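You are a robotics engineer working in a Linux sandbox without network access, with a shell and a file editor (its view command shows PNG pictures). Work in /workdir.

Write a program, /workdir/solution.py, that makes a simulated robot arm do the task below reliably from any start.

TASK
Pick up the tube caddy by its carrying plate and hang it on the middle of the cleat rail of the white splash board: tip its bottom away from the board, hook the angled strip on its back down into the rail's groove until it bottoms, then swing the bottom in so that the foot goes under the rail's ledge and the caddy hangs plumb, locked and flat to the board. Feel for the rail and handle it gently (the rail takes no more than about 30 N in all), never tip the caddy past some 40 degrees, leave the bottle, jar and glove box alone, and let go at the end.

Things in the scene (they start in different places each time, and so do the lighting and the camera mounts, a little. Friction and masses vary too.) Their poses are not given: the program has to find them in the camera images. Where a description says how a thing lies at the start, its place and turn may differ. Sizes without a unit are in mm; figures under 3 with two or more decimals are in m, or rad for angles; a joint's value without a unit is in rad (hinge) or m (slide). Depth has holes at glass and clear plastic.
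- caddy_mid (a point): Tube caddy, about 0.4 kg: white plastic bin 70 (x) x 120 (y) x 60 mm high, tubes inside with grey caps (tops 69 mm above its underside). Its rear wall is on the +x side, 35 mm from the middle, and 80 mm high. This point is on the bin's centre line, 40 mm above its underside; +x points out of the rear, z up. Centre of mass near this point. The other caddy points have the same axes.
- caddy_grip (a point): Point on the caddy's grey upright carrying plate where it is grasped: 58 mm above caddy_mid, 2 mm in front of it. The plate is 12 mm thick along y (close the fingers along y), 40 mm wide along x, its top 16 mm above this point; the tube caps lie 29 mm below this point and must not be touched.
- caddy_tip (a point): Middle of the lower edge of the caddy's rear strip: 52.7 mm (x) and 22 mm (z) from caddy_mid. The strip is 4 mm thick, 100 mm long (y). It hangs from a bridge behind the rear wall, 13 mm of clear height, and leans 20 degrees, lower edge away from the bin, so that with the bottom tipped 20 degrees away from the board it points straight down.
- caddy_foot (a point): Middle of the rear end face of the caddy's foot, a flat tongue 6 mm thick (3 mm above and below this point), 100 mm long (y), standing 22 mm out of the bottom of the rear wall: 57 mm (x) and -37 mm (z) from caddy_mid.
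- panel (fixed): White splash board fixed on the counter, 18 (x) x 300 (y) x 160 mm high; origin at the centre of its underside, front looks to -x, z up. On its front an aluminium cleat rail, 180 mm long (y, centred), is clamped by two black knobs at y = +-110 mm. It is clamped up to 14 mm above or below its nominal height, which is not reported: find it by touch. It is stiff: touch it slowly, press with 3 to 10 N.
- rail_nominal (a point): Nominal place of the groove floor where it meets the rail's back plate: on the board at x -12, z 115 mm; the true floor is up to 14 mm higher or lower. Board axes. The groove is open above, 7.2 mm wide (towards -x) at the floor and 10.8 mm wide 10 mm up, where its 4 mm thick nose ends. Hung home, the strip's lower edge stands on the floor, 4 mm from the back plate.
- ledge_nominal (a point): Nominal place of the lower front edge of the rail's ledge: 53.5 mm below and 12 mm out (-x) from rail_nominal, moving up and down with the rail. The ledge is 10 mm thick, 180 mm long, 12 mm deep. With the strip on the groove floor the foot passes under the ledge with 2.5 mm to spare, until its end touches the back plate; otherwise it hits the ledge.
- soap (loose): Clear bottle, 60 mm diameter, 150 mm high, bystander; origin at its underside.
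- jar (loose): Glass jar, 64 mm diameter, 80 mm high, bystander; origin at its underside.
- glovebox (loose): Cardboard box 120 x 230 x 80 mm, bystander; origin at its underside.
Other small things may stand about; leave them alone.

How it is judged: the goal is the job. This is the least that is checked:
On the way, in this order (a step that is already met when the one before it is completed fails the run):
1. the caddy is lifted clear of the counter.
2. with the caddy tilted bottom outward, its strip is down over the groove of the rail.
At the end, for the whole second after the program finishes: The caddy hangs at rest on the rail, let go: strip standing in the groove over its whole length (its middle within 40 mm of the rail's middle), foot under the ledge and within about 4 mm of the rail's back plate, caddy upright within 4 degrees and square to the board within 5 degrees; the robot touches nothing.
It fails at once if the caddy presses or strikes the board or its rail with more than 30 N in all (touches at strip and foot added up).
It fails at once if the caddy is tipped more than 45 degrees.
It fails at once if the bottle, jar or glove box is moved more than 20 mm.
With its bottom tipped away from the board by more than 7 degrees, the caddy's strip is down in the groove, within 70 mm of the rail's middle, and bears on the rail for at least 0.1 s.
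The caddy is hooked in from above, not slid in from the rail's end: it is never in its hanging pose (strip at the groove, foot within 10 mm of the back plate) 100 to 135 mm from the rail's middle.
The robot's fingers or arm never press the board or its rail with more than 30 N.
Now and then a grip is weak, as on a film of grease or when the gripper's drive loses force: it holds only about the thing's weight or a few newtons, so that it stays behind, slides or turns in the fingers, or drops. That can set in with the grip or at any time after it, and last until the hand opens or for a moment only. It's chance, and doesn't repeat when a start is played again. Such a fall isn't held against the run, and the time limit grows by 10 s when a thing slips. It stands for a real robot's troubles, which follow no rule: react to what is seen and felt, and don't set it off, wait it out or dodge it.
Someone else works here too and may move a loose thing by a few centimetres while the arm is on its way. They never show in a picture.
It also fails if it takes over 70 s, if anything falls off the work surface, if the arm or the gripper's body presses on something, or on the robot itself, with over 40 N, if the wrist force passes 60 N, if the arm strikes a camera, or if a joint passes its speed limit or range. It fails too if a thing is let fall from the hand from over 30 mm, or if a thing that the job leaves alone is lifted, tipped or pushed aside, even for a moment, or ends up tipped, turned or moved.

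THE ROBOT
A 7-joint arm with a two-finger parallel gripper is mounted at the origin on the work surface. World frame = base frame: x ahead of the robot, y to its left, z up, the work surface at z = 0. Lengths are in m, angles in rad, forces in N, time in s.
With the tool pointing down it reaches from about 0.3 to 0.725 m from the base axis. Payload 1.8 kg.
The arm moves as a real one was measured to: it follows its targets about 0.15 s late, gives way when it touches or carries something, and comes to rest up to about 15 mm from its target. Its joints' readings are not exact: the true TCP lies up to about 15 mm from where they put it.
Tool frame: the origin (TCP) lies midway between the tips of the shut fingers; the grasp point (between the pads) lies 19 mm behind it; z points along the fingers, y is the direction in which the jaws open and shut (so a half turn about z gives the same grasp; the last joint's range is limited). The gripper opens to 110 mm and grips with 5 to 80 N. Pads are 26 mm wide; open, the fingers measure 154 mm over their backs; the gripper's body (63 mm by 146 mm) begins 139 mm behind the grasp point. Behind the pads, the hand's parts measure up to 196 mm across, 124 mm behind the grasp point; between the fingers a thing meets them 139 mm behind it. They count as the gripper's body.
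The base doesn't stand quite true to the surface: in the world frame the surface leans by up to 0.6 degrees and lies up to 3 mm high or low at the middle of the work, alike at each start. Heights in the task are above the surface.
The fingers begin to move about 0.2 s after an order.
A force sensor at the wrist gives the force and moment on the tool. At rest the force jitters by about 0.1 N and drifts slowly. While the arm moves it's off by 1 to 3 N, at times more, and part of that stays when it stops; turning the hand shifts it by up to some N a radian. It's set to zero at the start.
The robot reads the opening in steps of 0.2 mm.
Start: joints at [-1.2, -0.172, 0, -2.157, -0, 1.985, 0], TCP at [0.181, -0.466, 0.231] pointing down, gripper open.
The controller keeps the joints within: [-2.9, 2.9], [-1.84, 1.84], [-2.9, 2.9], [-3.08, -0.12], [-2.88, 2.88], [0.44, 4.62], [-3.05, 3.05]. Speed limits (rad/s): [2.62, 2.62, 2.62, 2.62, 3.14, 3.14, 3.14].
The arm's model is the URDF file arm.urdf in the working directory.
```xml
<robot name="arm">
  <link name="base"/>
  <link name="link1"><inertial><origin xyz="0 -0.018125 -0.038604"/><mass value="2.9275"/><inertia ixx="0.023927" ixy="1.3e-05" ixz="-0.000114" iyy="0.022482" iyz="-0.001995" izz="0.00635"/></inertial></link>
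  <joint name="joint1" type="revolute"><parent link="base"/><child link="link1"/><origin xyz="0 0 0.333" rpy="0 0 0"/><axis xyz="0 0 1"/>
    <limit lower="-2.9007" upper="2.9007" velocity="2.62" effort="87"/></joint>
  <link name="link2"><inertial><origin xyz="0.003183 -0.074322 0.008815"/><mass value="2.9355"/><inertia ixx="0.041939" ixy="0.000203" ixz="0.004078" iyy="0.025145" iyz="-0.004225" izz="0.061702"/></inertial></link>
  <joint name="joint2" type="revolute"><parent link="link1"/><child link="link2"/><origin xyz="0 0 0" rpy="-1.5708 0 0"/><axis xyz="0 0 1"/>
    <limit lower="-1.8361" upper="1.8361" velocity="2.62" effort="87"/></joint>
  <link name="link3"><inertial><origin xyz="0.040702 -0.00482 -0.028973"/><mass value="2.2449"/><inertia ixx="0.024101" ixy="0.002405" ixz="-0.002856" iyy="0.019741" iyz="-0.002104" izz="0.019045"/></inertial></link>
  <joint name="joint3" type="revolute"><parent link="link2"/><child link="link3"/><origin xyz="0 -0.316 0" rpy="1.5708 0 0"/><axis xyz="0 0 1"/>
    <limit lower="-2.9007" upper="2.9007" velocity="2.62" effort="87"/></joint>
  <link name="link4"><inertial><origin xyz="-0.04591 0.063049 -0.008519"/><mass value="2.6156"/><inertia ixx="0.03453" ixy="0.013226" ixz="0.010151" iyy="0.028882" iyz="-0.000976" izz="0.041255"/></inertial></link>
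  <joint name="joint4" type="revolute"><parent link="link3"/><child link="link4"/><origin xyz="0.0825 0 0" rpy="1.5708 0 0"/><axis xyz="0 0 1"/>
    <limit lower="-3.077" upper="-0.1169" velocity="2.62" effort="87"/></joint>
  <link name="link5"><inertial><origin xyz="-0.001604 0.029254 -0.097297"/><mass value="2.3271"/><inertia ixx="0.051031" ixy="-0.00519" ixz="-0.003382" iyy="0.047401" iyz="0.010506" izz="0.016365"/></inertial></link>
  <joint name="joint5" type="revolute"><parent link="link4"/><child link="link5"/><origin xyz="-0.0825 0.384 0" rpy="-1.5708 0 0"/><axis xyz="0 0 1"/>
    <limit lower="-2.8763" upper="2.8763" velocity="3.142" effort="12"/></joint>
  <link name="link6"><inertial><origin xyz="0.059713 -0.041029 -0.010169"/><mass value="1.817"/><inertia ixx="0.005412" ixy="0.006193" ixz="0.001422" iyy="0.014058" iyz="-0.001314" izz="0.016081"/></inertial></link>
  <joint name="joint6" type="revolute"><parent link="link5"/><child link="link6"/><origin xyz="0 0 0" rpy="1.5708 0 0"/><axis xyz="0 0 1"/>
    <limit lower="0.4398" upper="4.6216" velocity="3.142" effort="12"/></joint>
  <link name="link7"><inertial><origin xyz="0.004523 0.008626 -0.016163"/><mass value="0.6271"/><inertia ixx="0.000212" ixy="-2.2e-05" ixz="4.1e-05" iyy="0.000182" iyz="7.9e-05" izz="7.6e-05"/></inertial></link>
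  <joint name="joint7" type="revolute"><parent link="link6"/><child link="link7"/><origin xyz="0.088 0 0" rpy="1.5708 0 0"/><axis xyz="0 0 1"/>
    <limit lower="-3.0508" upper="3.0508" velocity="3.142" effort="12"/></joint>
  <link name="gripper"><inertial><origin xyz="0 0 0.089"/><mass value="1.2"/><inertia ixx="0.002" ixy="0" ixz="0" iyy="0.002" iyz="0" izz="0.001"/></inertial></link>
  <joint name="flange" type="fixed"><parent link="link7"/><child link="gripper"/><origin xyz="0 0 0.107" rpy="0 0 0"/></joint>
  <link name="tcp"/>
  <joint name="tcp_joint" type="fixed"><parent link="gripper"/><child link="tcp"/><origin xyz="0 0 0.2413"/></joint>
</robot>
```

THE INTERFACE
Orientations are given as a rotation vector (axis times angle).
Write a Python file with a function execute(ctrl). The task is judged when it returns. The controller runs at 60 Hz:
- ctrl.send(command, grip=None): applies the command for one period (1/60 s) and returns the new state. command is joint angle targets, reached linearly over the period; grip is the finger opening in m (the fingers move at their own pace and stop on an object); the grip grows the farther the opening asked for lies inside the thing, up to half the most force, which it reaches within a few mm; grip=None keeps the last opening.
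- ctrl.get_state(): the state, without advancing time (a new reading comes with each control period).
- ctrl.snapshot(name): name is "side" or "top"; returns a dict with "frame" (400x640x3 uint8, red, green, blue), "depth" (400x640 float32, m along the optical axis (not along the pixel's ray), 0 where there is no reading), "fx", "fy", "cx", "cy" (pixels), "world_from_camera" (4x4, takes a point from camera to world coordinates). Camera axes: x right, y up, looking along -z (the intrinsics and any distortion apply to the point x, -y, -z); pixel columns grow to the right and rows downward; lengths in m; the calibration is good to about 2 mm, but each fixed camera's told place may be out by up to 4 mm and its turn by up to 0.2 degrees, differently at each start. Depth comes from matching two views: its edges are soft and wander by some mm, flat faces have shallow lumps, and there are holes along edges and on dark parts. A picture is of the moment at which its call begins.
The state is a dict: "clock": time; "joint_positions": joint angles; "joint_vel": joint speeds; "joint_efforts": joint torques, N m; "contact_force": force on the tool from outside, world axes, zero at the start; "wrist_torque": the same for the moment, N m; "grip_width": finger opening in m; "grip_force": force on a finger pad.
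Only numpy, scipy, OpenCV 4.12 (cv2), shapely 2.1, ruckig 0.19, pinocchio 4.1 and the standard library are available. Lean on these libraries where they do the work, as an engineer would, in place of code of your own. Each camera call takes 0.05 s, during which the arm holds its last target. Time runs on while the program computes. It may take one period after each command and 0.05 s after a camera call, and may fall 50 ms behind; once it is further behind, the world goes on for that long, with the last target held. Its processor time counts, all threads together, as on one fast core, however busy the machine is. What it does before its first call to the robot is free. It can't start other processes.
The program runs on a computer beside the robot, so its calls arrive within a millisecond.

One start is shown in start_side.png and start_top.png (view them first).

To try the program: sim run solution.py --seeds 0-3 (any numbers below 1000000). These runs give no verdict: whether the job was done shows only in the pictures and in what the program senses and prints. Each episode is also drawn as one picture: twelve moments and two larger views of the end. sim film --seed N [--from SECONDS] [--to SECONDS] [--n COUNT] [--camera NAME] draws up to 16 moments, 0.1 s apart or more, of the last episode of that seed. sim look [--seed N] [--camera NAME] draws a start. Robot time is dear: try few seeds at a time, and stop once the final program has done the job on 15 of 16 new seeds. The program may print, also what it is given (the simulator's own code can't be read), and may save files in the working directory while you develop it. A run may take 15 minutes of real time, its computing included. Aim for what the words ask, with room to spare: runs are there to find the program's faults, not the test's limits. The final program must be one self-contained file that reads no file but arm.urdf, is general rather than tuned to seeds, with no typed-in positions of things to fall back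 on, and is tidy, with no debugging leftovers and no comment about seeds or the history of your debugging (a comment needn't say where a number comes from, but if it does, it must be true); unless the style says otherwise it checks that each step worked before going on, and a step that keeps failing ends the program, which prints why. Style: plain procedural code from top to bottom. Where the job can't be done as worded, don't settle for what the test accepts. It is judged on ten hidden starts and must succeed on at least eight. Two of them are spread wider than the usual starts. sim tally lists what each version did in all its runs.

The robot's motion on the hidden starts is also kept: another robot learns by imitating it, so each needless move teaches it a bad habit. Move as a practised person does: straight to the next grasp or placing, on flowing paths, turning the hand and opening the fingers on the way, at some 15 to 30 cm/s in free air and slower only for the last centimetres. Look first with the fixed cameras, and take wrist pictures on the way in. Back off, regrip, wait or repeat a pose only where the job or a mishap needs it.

View /workdir/start_side.png

View /workdir/start_top.png

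```bash
cd /workdir; ls -la; sim --help; sim run --help; sim look --help; sim film --help; nproc; python3 -c "import matplotlib; print('mpl')"
```

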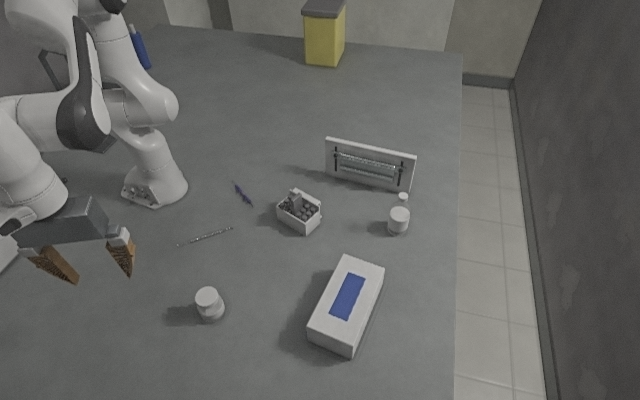

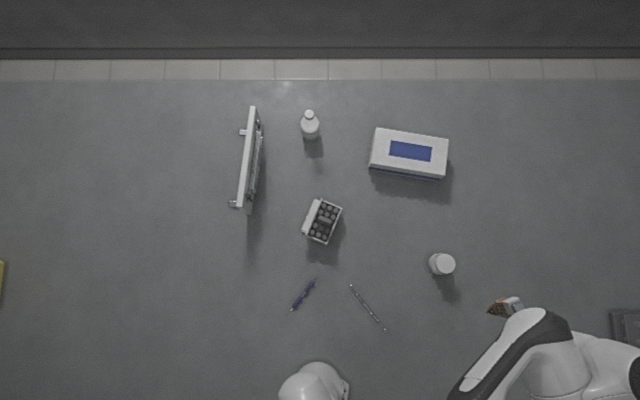

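```text
total 620
drwxr-xr-x  3 agent agent   4096 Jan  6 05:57 .
drwxr-xr-x 23 root  root    4096 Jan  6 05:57 ..
-rw-r--r--  1 agent agent   3548 Jan  1  1970 arm.urdf
drwxr-xr-x  2 agent agent   4096 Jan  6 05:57 pics
-rw-r--r--  1 agent agent 307514 Jan  1  1970 start_side.png
-rw-r--r--  1 agent agent 306472 Jan  1  1970 start_top.png
usage: sim [-h] {run,look,film,tally} ...

positional arguments:
  {run,look,film,tally}

options:
  -h, --help            show this help message and exit
usage: sim run [-h] [--seeds SEEDS] [--film] program

positional arguments:
  program

options:
  -h, --help     show this help message and exit
  --seeds SEEDS
  --film
usage: sim look [-h] [--seed SEED] [--camera CAMERA]

options:
  -h, --help       show this help message and exit
  --seed SEED
  --camera CAMERA
usage: sim film [-h] [--seed SEED] [--from START] [--to STOP] [--n N]
                [--camera CAMERA]

options:
  -h, --help       show this help message and exit
  --seed SEED
  --from START
  --to STOP
  --n N
  --camera CAMERA
4
Traceback (most recent call last):
  File "<string>", line 1, in <module>
    import matplotlib; print('mpl')
    ^^^^^^^^^^^^^^^^^
ModuleNotFoundError: No module named 'matplotlib'
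```

```bash
cd /workdir; mkdir -p dev; cat > dev/grab.py <<'E'
import numpy as np, pickle, time, os
def execute(ctrl):
    s=ctrl.get_state(); print(s)
    out={'side':[], 'top':[]}
    for i in range(4):
        for n in out: out[n].append(ctrl.snapshot(n))
    k=0
    while os.path.exists(f'/workdir/dev/snap{k}.pkl'): k+=1
    pickle.dump(out,open(f'/workdir/dev/snap{k}.pkl','wb'))
    print(k,{a:b for a,b in out['top'][0].items() if a not in('frame','depth')},{a:b for a,b in out['side'][0].items() if a not in('frame','depth')})
E
time sim run dev/grab.py --seeds 0-7; ls dev pics; sim tally
```

```text
seed 0: ran (1.7 s)
  peaks (forces smoothed over 0.04 s; joint_speed as a share of its limit): {'wrist_N': 0.06, 'joint_speed': 0.0}
  printed:
    {'clock': 0.0, 'joint_positions': array([-1.20000650e+00, -1.67609117e-01,  8.30288357e-06, -2.15609197e+00,
           -1.14021745e-07,  1.98537685e+00,  1.24806970e-05]), 'joint_vel': array([-1.56786485e-03, -8.51481618e-04, -1.43331870e-03, -5.84988780e-05,
            4.90378496e-04,  2.58160781e-03,  3.39037775e-04]), 'joint_efforts': array([  0.06854033, -28.17730885,  -0.07172935,  25.52456324,
             0.7423022 ,   2.68123996,  -0.04928902]), 'contact_force': array([0., 0., 0.]), 'wrist_torque': array([-0.00293435, -0.00189805, -0.00441373]), 'grip_force': 0.0, 'grip_width': 0.11046600000000001}
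    3 {'fx': 383.4712880423651, 'fy': 383.4712880423651, 'cx': 323.961449658045, 'cy': 198.26675112445284, 'world_from_camera': array([[-2.37371774e-02,  9.77138690e-01, -2.11273581e-01,
             3.26456711e-01],
           [-9.99717947e-01, -2.30410574e-02,  5.75639243e-03,
            -2.55553756e-02],
           [ 7.56827042e-04,  2.11350632e-01,  9.77410015e-01,
             1.20793345e+00],
           [ 0.00000000e+00,  0.00000000e+00,  0.00000000e+00,
             1.00000000e+00]])} {'fx': 392.8992106247213, 'fy': 392.8992106247213, 'cx': 320.3632008396368, 'cy': 198.99179885885727, 'world_from_camera': array([[ 0.96256203, -0.20031856,  0.18261112,  0.7773953 ],
           [ 0.27101339,  0.69852652, -0.66227822, -0.7818736 ],
           [ 0.00510791,  0.68697393,  0.72666411,  0.91721111],
           [ 0.        ,  0.        ,  0.        ,  1.        ]])}
seed 1: ran (1.7 s)
  peaks (forces smoothed over 0.04 s; joint_speed as a share of its limit): {'wrist_N': 0.06, 'joint_speed': 0.0}
  printed:
    {'clock': 0.0, 'joint_positions': array([-1.19999846e+00, -1.67601749e-01, -2.90983190e-06, -2.15609997e+00,
            2.15722423e-06,  1.98539811e+00, -3.41126351e-06]), 'joint_vel': array([-0.00135496, -0.00031077,  0.00134447,  0.00120105,  0.00067314,
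            0.00147645,  0.00075616]), 'joint_efforts': array([  0.06995282, -28.16679854,  -0.06667666,  25.53707459,
             0.75166466,   2.68527666,  -0.04945358]), 'contact_force': array([0., 0., 0.]), 'wrist_torque': array([ 0.00435552, -0.00996522,  0.00294831]), 'grip_force': 0.0, 'grip_width': 0.11046600000000001}
    0 {'fx': 383.4712880423651, 'fy': 383.4712880423651, 'cx': 323.961449658045, 'cy': 198.26675112445284, 'world_from_camera': array([[-0.03973638,  0.97495633, -0.21881768,  0.31146619],
           [-0.99919507, -0.0399762 ,  0.00333315, -0.01567367],
           [-0.00549783,  0.21877399,  0.97576007,  1.23058075],
           [ 0.        ,  0.        ,  0.        ,  1.        ]])} {'fx': 392.8992106247213, 'fy': 392.8992106247213, 'cx': 320.3632008396368, 'cy': 198.99179885885727, 'world_from_camera': array([[ 0.96895893, -0.16660872,  0.18264753,  0.77693242],
           [ 0.24628671,  0.71473004, -0.65460203, -0.7672967 ],
           [-0.02148127,  0.67926615,  0.73357757,  0.93134877],
           [ 0.        ,  0.        ,  0.        ,  1.        ]])}
seed 2: ran (1.7 s)
  peaks (forces smoothed over 0.04 s; joint_speed as a share of its limit): {'wrist_N': 0.06, 'joint_speed': 0.0}
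  printed:
    {'clock': 0.0, 'joint_positions': array([-1.19998764e+00, -1.67601474e-01,  2.26127274e-06, -2.15609272e+00,
           -6.59027532e-06,  1.98540456e+00,  1.94702100e-06]), 'joint_vel': array([ 0.0007957 ,  0.00027014,  0.00064501, -0.00111994,  0.00049341,
            0.00073356,  0.0003061 ]), 'joint_efforts': array([  0.06835072, -28.17644582,  -0.08238516,  25.52444859,
             0.74518162,   2.68195328,  -0.06065759]), 'contact_force': array([0., 0., 0.]), 'wrist_torque': array([ 0.00109692,  0.00572271, -0.0031168 ]), 'grip_force': 0.0, 'grip_width': 0.11046600000000001}
    2 {'fx': 383.4712880423651, 'fy': 383.4712880423651, 'cx': 323.961449658045, 'cy': 198.26675112445284, 'world_from_camera': array([[-0.10208089,  0.97158858, -0.21353013,  0.32114794],
           [-0.994758  , -0.09840462,  0.02780389,  0.00224671],
           [ 0.00600159,  0.21524905,  0.97654075,  1.23358699],
           [ 0.        ,  0.        ,  0.        ,  1.        ]])} {'fx': 392.8992106247213, 'fy': 392.8992106247213, 'cx': 320.3632008396368, 'cy': 198.99179885885727, 'world_from_camera': array([[ 0.96439033, -0.20407085,  0.16824498,  0.77269221],
           [ 0.26437792,  0.7258782 , -0.63498438, -0.76453695],
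           [ 0.00745644,  0.65685305,  0.75398174,  0.95275184],
           [ 0.        ,  0.        ,  0.        ,  1.        ]])}
seed 3: ran (1.7 s)
  peaks (forces smoothed over 0.04 s; joint_speed as a share of its limit): {'wrist_N': 0.06, 'joint_speed': 0.0}
  printed:
    {'clock': 0.0, 'joint_positions': array([-1.19999544e+00, -1.67602920e-01, -5.76918971e-06, -2.15609363e+00,
            1.29784245e-05,  1.98539388e+00,  4.48231174e-06]), 'joint_vel': array([ 3.57070268e-05,  5.57487548e-04, -5.14842995e-04, -7.80945630e-04,
           -2.11977219e-04, -5.14586539e-04,  1.16233854e-04]), 'joint_efforts': array([  0.07902143, -28.17195755,  -0.07689784,  25.51485002,
             0.74490837,   2.68805373,  -0.04726003]), 'contact_force': array([0., 0., 0.]), 'wrist_torque': array([-0.00289879, -0.00402983, -0.00616232]), 'grip_force': 0.0, 'grip_width': 0.11046600000000001}
    1 {'fx': 383.4712880423651, 'fy': 383.4712880423651, 'cx': 323.961449658045, 'cy': 198.26675112445284, 'world_from_camera': array([[ 0.02294218,  0.98254125, -0.18462487,  0.33441286],
           [-0.99972749,  0.02175063, -0.00847684, -0.01467224],
           [-0.00431314,  0.18476903,  0.98277251,  1.23494259],
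           [ 0.        ,  0.        ,  0.        ,  1.        ]])} {'fx': 392.8992106247213, 'fy': 392.8992106247213, 'cx': 320.3632008396368, 'cy': 198.99179885885727, 'world_from_camera': array([[ 0.96270629, -0.20093956,  0.1811626 ,  0.75698591],
           [ 0.27052795,  0.706665  , -0.65378835, -0.75993723],
           [ 0.00335067,  0.6784157 ,  0.73467061,  0.91693898],
           [ 0.        ,  0.        ,  0.        ,  1.        ]])}
seed 4: ran (1.7 s)
  peaks (forces smoothed over 0.04 s; joint_speed as a share of its limit): {'wrist_N': 0.06, 'joint_speed': 0.0}
  printed:
    {'clock': 0.0, 'joint_positions': array([-1.19999657e+00, -1.67601411e-01, -9.13087784e-09, -2.15608718e+00,
            3.83439776e-06,  1.98539333e+00, -1.29652870e-05]), 'joint_vel': array([-5.32864142e-04, -8.95043535e-04, -8.95935595e-04,  2.84878853e-04,
            3.46427417e-04,  7.96445782e-05,  1.12458865e-04]), 'joint_efforts': array([  0.07212253, -28.18495187,  -0.08073865,  25.52637606,
             0.74012709,   2.6957899 ,  -0.06320371]), 'contact_force': array([0., 0., 0.]), 'wrist_torque': array([ 0.01144599, -0.00822099,  0.01229169]), 'grip_force': 0.0, 'grip_width': 0.11046600000000001}
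    4 {'fx': 383.4712880423651, 'fy': 383.4712880423651, 'cx': 323.961449658045, 'cy': 198.26675112445284, 'world_from_camera': array([[ 0.08720687,  0.97169687, -0.21954533,  0.31212005],
           [-0.99616654,  0.08658048, -0.01249214, -0.02847407],
           [ 0.00686976,  0.21979311,  0.97552232,  1.23487881],
           [ 0.        ,  0.        ,  0.        ,  1.        ]])} {'fx': 392.8992106247213, 'fy': 392.8992106247213, 'cx': 320.3632008396368, 'cy': 198.99179885885727, 'world_from_camera': array([[ 9.49667266e-01, -2.27475507e-01,  2.15376363e-01,
             7.92684913e-01],
           [ 3.13260054e-01,  6.90639870e-01, -6.51831810e-01,
            -7.93710135e-01],
           [-4.71731847e-04,  6.86492144e-01,  7.27137067e-01,
             9.45881450e-01],
           [ 0.00000000e+00,  0.00000000e+00,  0.00000000e+00,
             1.00000000e+00]])}
seed 5: ran (1.7 s)
  peaks (forces smoothed over 0.04 s; joint_speed as a share of its limit): {'wrist_N': 0.06, 'joint_speed': 0.0}
  printed:
    {'clock': 0.0, 'joint_positions': array([-1.19999483e+00, -1.67609936e-01, -2.09974580e-06, -2.15610589e+00,
            5.36175383e-06,  1.98538323e+00, -1.54004716e-05]), 'joint_vel': array([-8.26032952e-04, -1.53910088e-03,  2.15226505e-04, -8.11955517e-05,
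            4.29791039e-04, -1.46500505e-03, -7.31686999e-04]), 'joint_efforts': array([  0.07650635, -28.18750464,  -0.07110578,  25.51001218,
             0.73823048,   2.67934306,  -0.04499992]), 'contact_force': array([0., 0., 0.]), 'wrist_torque': array([-0.00096732,  0.0025892 ,  0.00415052]), 'grip_force': 0.0, 'grip_width': 0.11046600000000001}
    7 {'fx': 383.4712880423651, 'fy': 383.4712880423651, 'cx': 323.961449658045, 'cy': 198.26675112445284, 'world_from_camera': array([[-1.04278548e-01,  9.72765839e-01, -2.07008713e-01,
             3.20364936e-01],
           [-9.94548131e-01, -1.01992030e-01,  2.17173082e-02,
            -3.20239423e-03],
           [ 1.26166746e-05,  2.08144778e-01,  9.78098028e-01,
             1.22187713e+00],
           [ 0.00000000e+00,  0.00000000e+00,  0.00000000e+00,
             1.00000000e+00]])} {'fx': 392.8992106247213, 'fy': 392.8992106247213, 'cx': 320.3632008396368, 'cy': 198.99179885885727, 'world_from_camera': array([[ 0.97022388, -0.1631799 ,  0.17899147,  0.76106593],
           [ 0.24144299,  0.71034275, -0.66114935, -0.77039931],
           [-0.01925901,  0.68467912,  0.72859014,  0.93572228],
           [ 0.        ,  0.        ,  0.        ,  1.        ]])}
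seed 6: ran (1.7 s)
  peaks (forces smoothed over 0.04 s; joint_speed as a share of its limit): {'wrist_N': 0.06, 'joint_speed': 0.0}
  printed:
    {'clock': 0.0, 'joint_positions': array([-1.20000722e+00, -1.67611256e-01, -2.39015162e-06, -2.15609708e+00,
           -9.26226801e-06,  1.98540318e+00, -1.48933749e-06]), 'joint_vel': array([-1.59237941e-05, -1.00902223e-03, -6.92133509e-04,  3.92572481e-04,
            8.43578009e-05, -9.30811022e-06,  2.50340360e-04]), 'joint_efforts': array([  0.08103579, -28.16734318,  -0.07128081,  25.52644869,
             0.73358624,   2.68734073,  -0.05679168]), 'contact_force': array([0., 0., 0.]), 'wrist_torque': array([0.00503559, 0.00183251, 0.00233554]), 'grip_force': 0.0, 'grip_width': 0.11046600000000001}
    5 {'fx': 383.4712880423651, 'fy': 383.4712880423651, 'cx': 323.961449658045, 'cy': 198.26675112445284, 'world_from_camera': array([[ 0.01178778,  0.98078536, -0.19473347,  0.34841776],
           [-0.99991538,  0.01263365,  0.00310226, -0.02969665],
           [ 0.00550284,  0.19468043,  0.98085129,  1.22287845],
           [ 0.        ,  0.        ,  0.        ,  1.        ]])} {'fx': 392.8992106247213, 'fy': 392.8992106247213, 'cx': 320.3632008396368, 'cy': 198.99179885885727, 'world_from_camera': array([[ 0.95201121, -0.23302842,  0.19842483,  0.77838966],
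           [ 0.30549126,  0.68386734, -0.66257117, -0.78315533],
           [ 0.01870166,  0.69139223,  0.72223752,  0.92889928],
           [ 0.        ,  0.        ,  0.        ,  1.        ]])}
seed 7: ran (1.7 s)
  peaks (forces smoothed over 0.04 s; joint_speed as a share of its limit): {'wrist_N': 0.06, 'joint_speed': 0.0}
  printed:
    {'clock': 0.0, 'joint_positions': array([-1.20000428e+00, -1.67601136e-01, -4.10326566e-06, -2.15610898e+00,
            3.89921215e-06,  1.98538583e+00, -1.91195937e-06]), 'joint_vel': array([-4.59976968e-05, -1.20692356e-04,  9.67294607e-04, -8.92918822e-04,
            3.24543567e-04,  9.40898137e-04, -4.32763984e-04]), 'joint_efforts': array([  0.09010646, -28.18373373,  -0.08876109,  25.53617488,
             0.73935432,   2.6699403 ,  -0.04851653]), 'contact_force': array([0., 0., 0.]), 'wrist_torque': array([-0.00614682,  0.00411643,  0.01115167]), 'grip_force': 0.0, 'grip_width': 0.11046600000000001}
    6 {'fx': 383.4712880423651, 'fy': 383.4712880423651, 'cx': 323.961449658045, 'cy': 198.26675112445284, 'world_from_camera': array([[ 0.10584503,  0.96932449, -0.22182619,  0.30873475],
           [-0.99433552,  0.10534439, -0.01412174, -0.02409044],
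           [ 0.0096796 ,  0.22206437,  0.97498396,  1.21410797],
           [ 0.        ,  0.        ,  0.        ,  1.        ]])} {'fx': 392.8992106247213, 'fy': 392.8992106247213, 'cx': 320.3632008396368, 'cy': 198.99179885885727, 'world_from_camera': array([[ 0.97049105, -0.16067716,  0.17980539,  0.75947963],
           [ 0.24007231,  0.71381067, -0.65790548, -0.7871926 ],
           [-0.02263662,  0.68165767,  0.731321  ,  0.93647488],
           [ 0.        ,  0.        ,  0.        ,  1.        ]])}
8 run
dev:
grab.py
snap0.pkl
snap1.pkl
snap2.pkl
snap3.pkl
snap4.pkl
snap5.pkl
snap6.pkl
snap7.pkl

pics:
version 1, dev/grab.py: 8 runs, on seeds 0-7; peak wrist force 0 N, highest fall 0 mm, largest shift of a thing to be left alone 0 mm
The program as it stands hasn't run.

real	0m12.889s
user	0m0.033s
sys	0m0.005s
```

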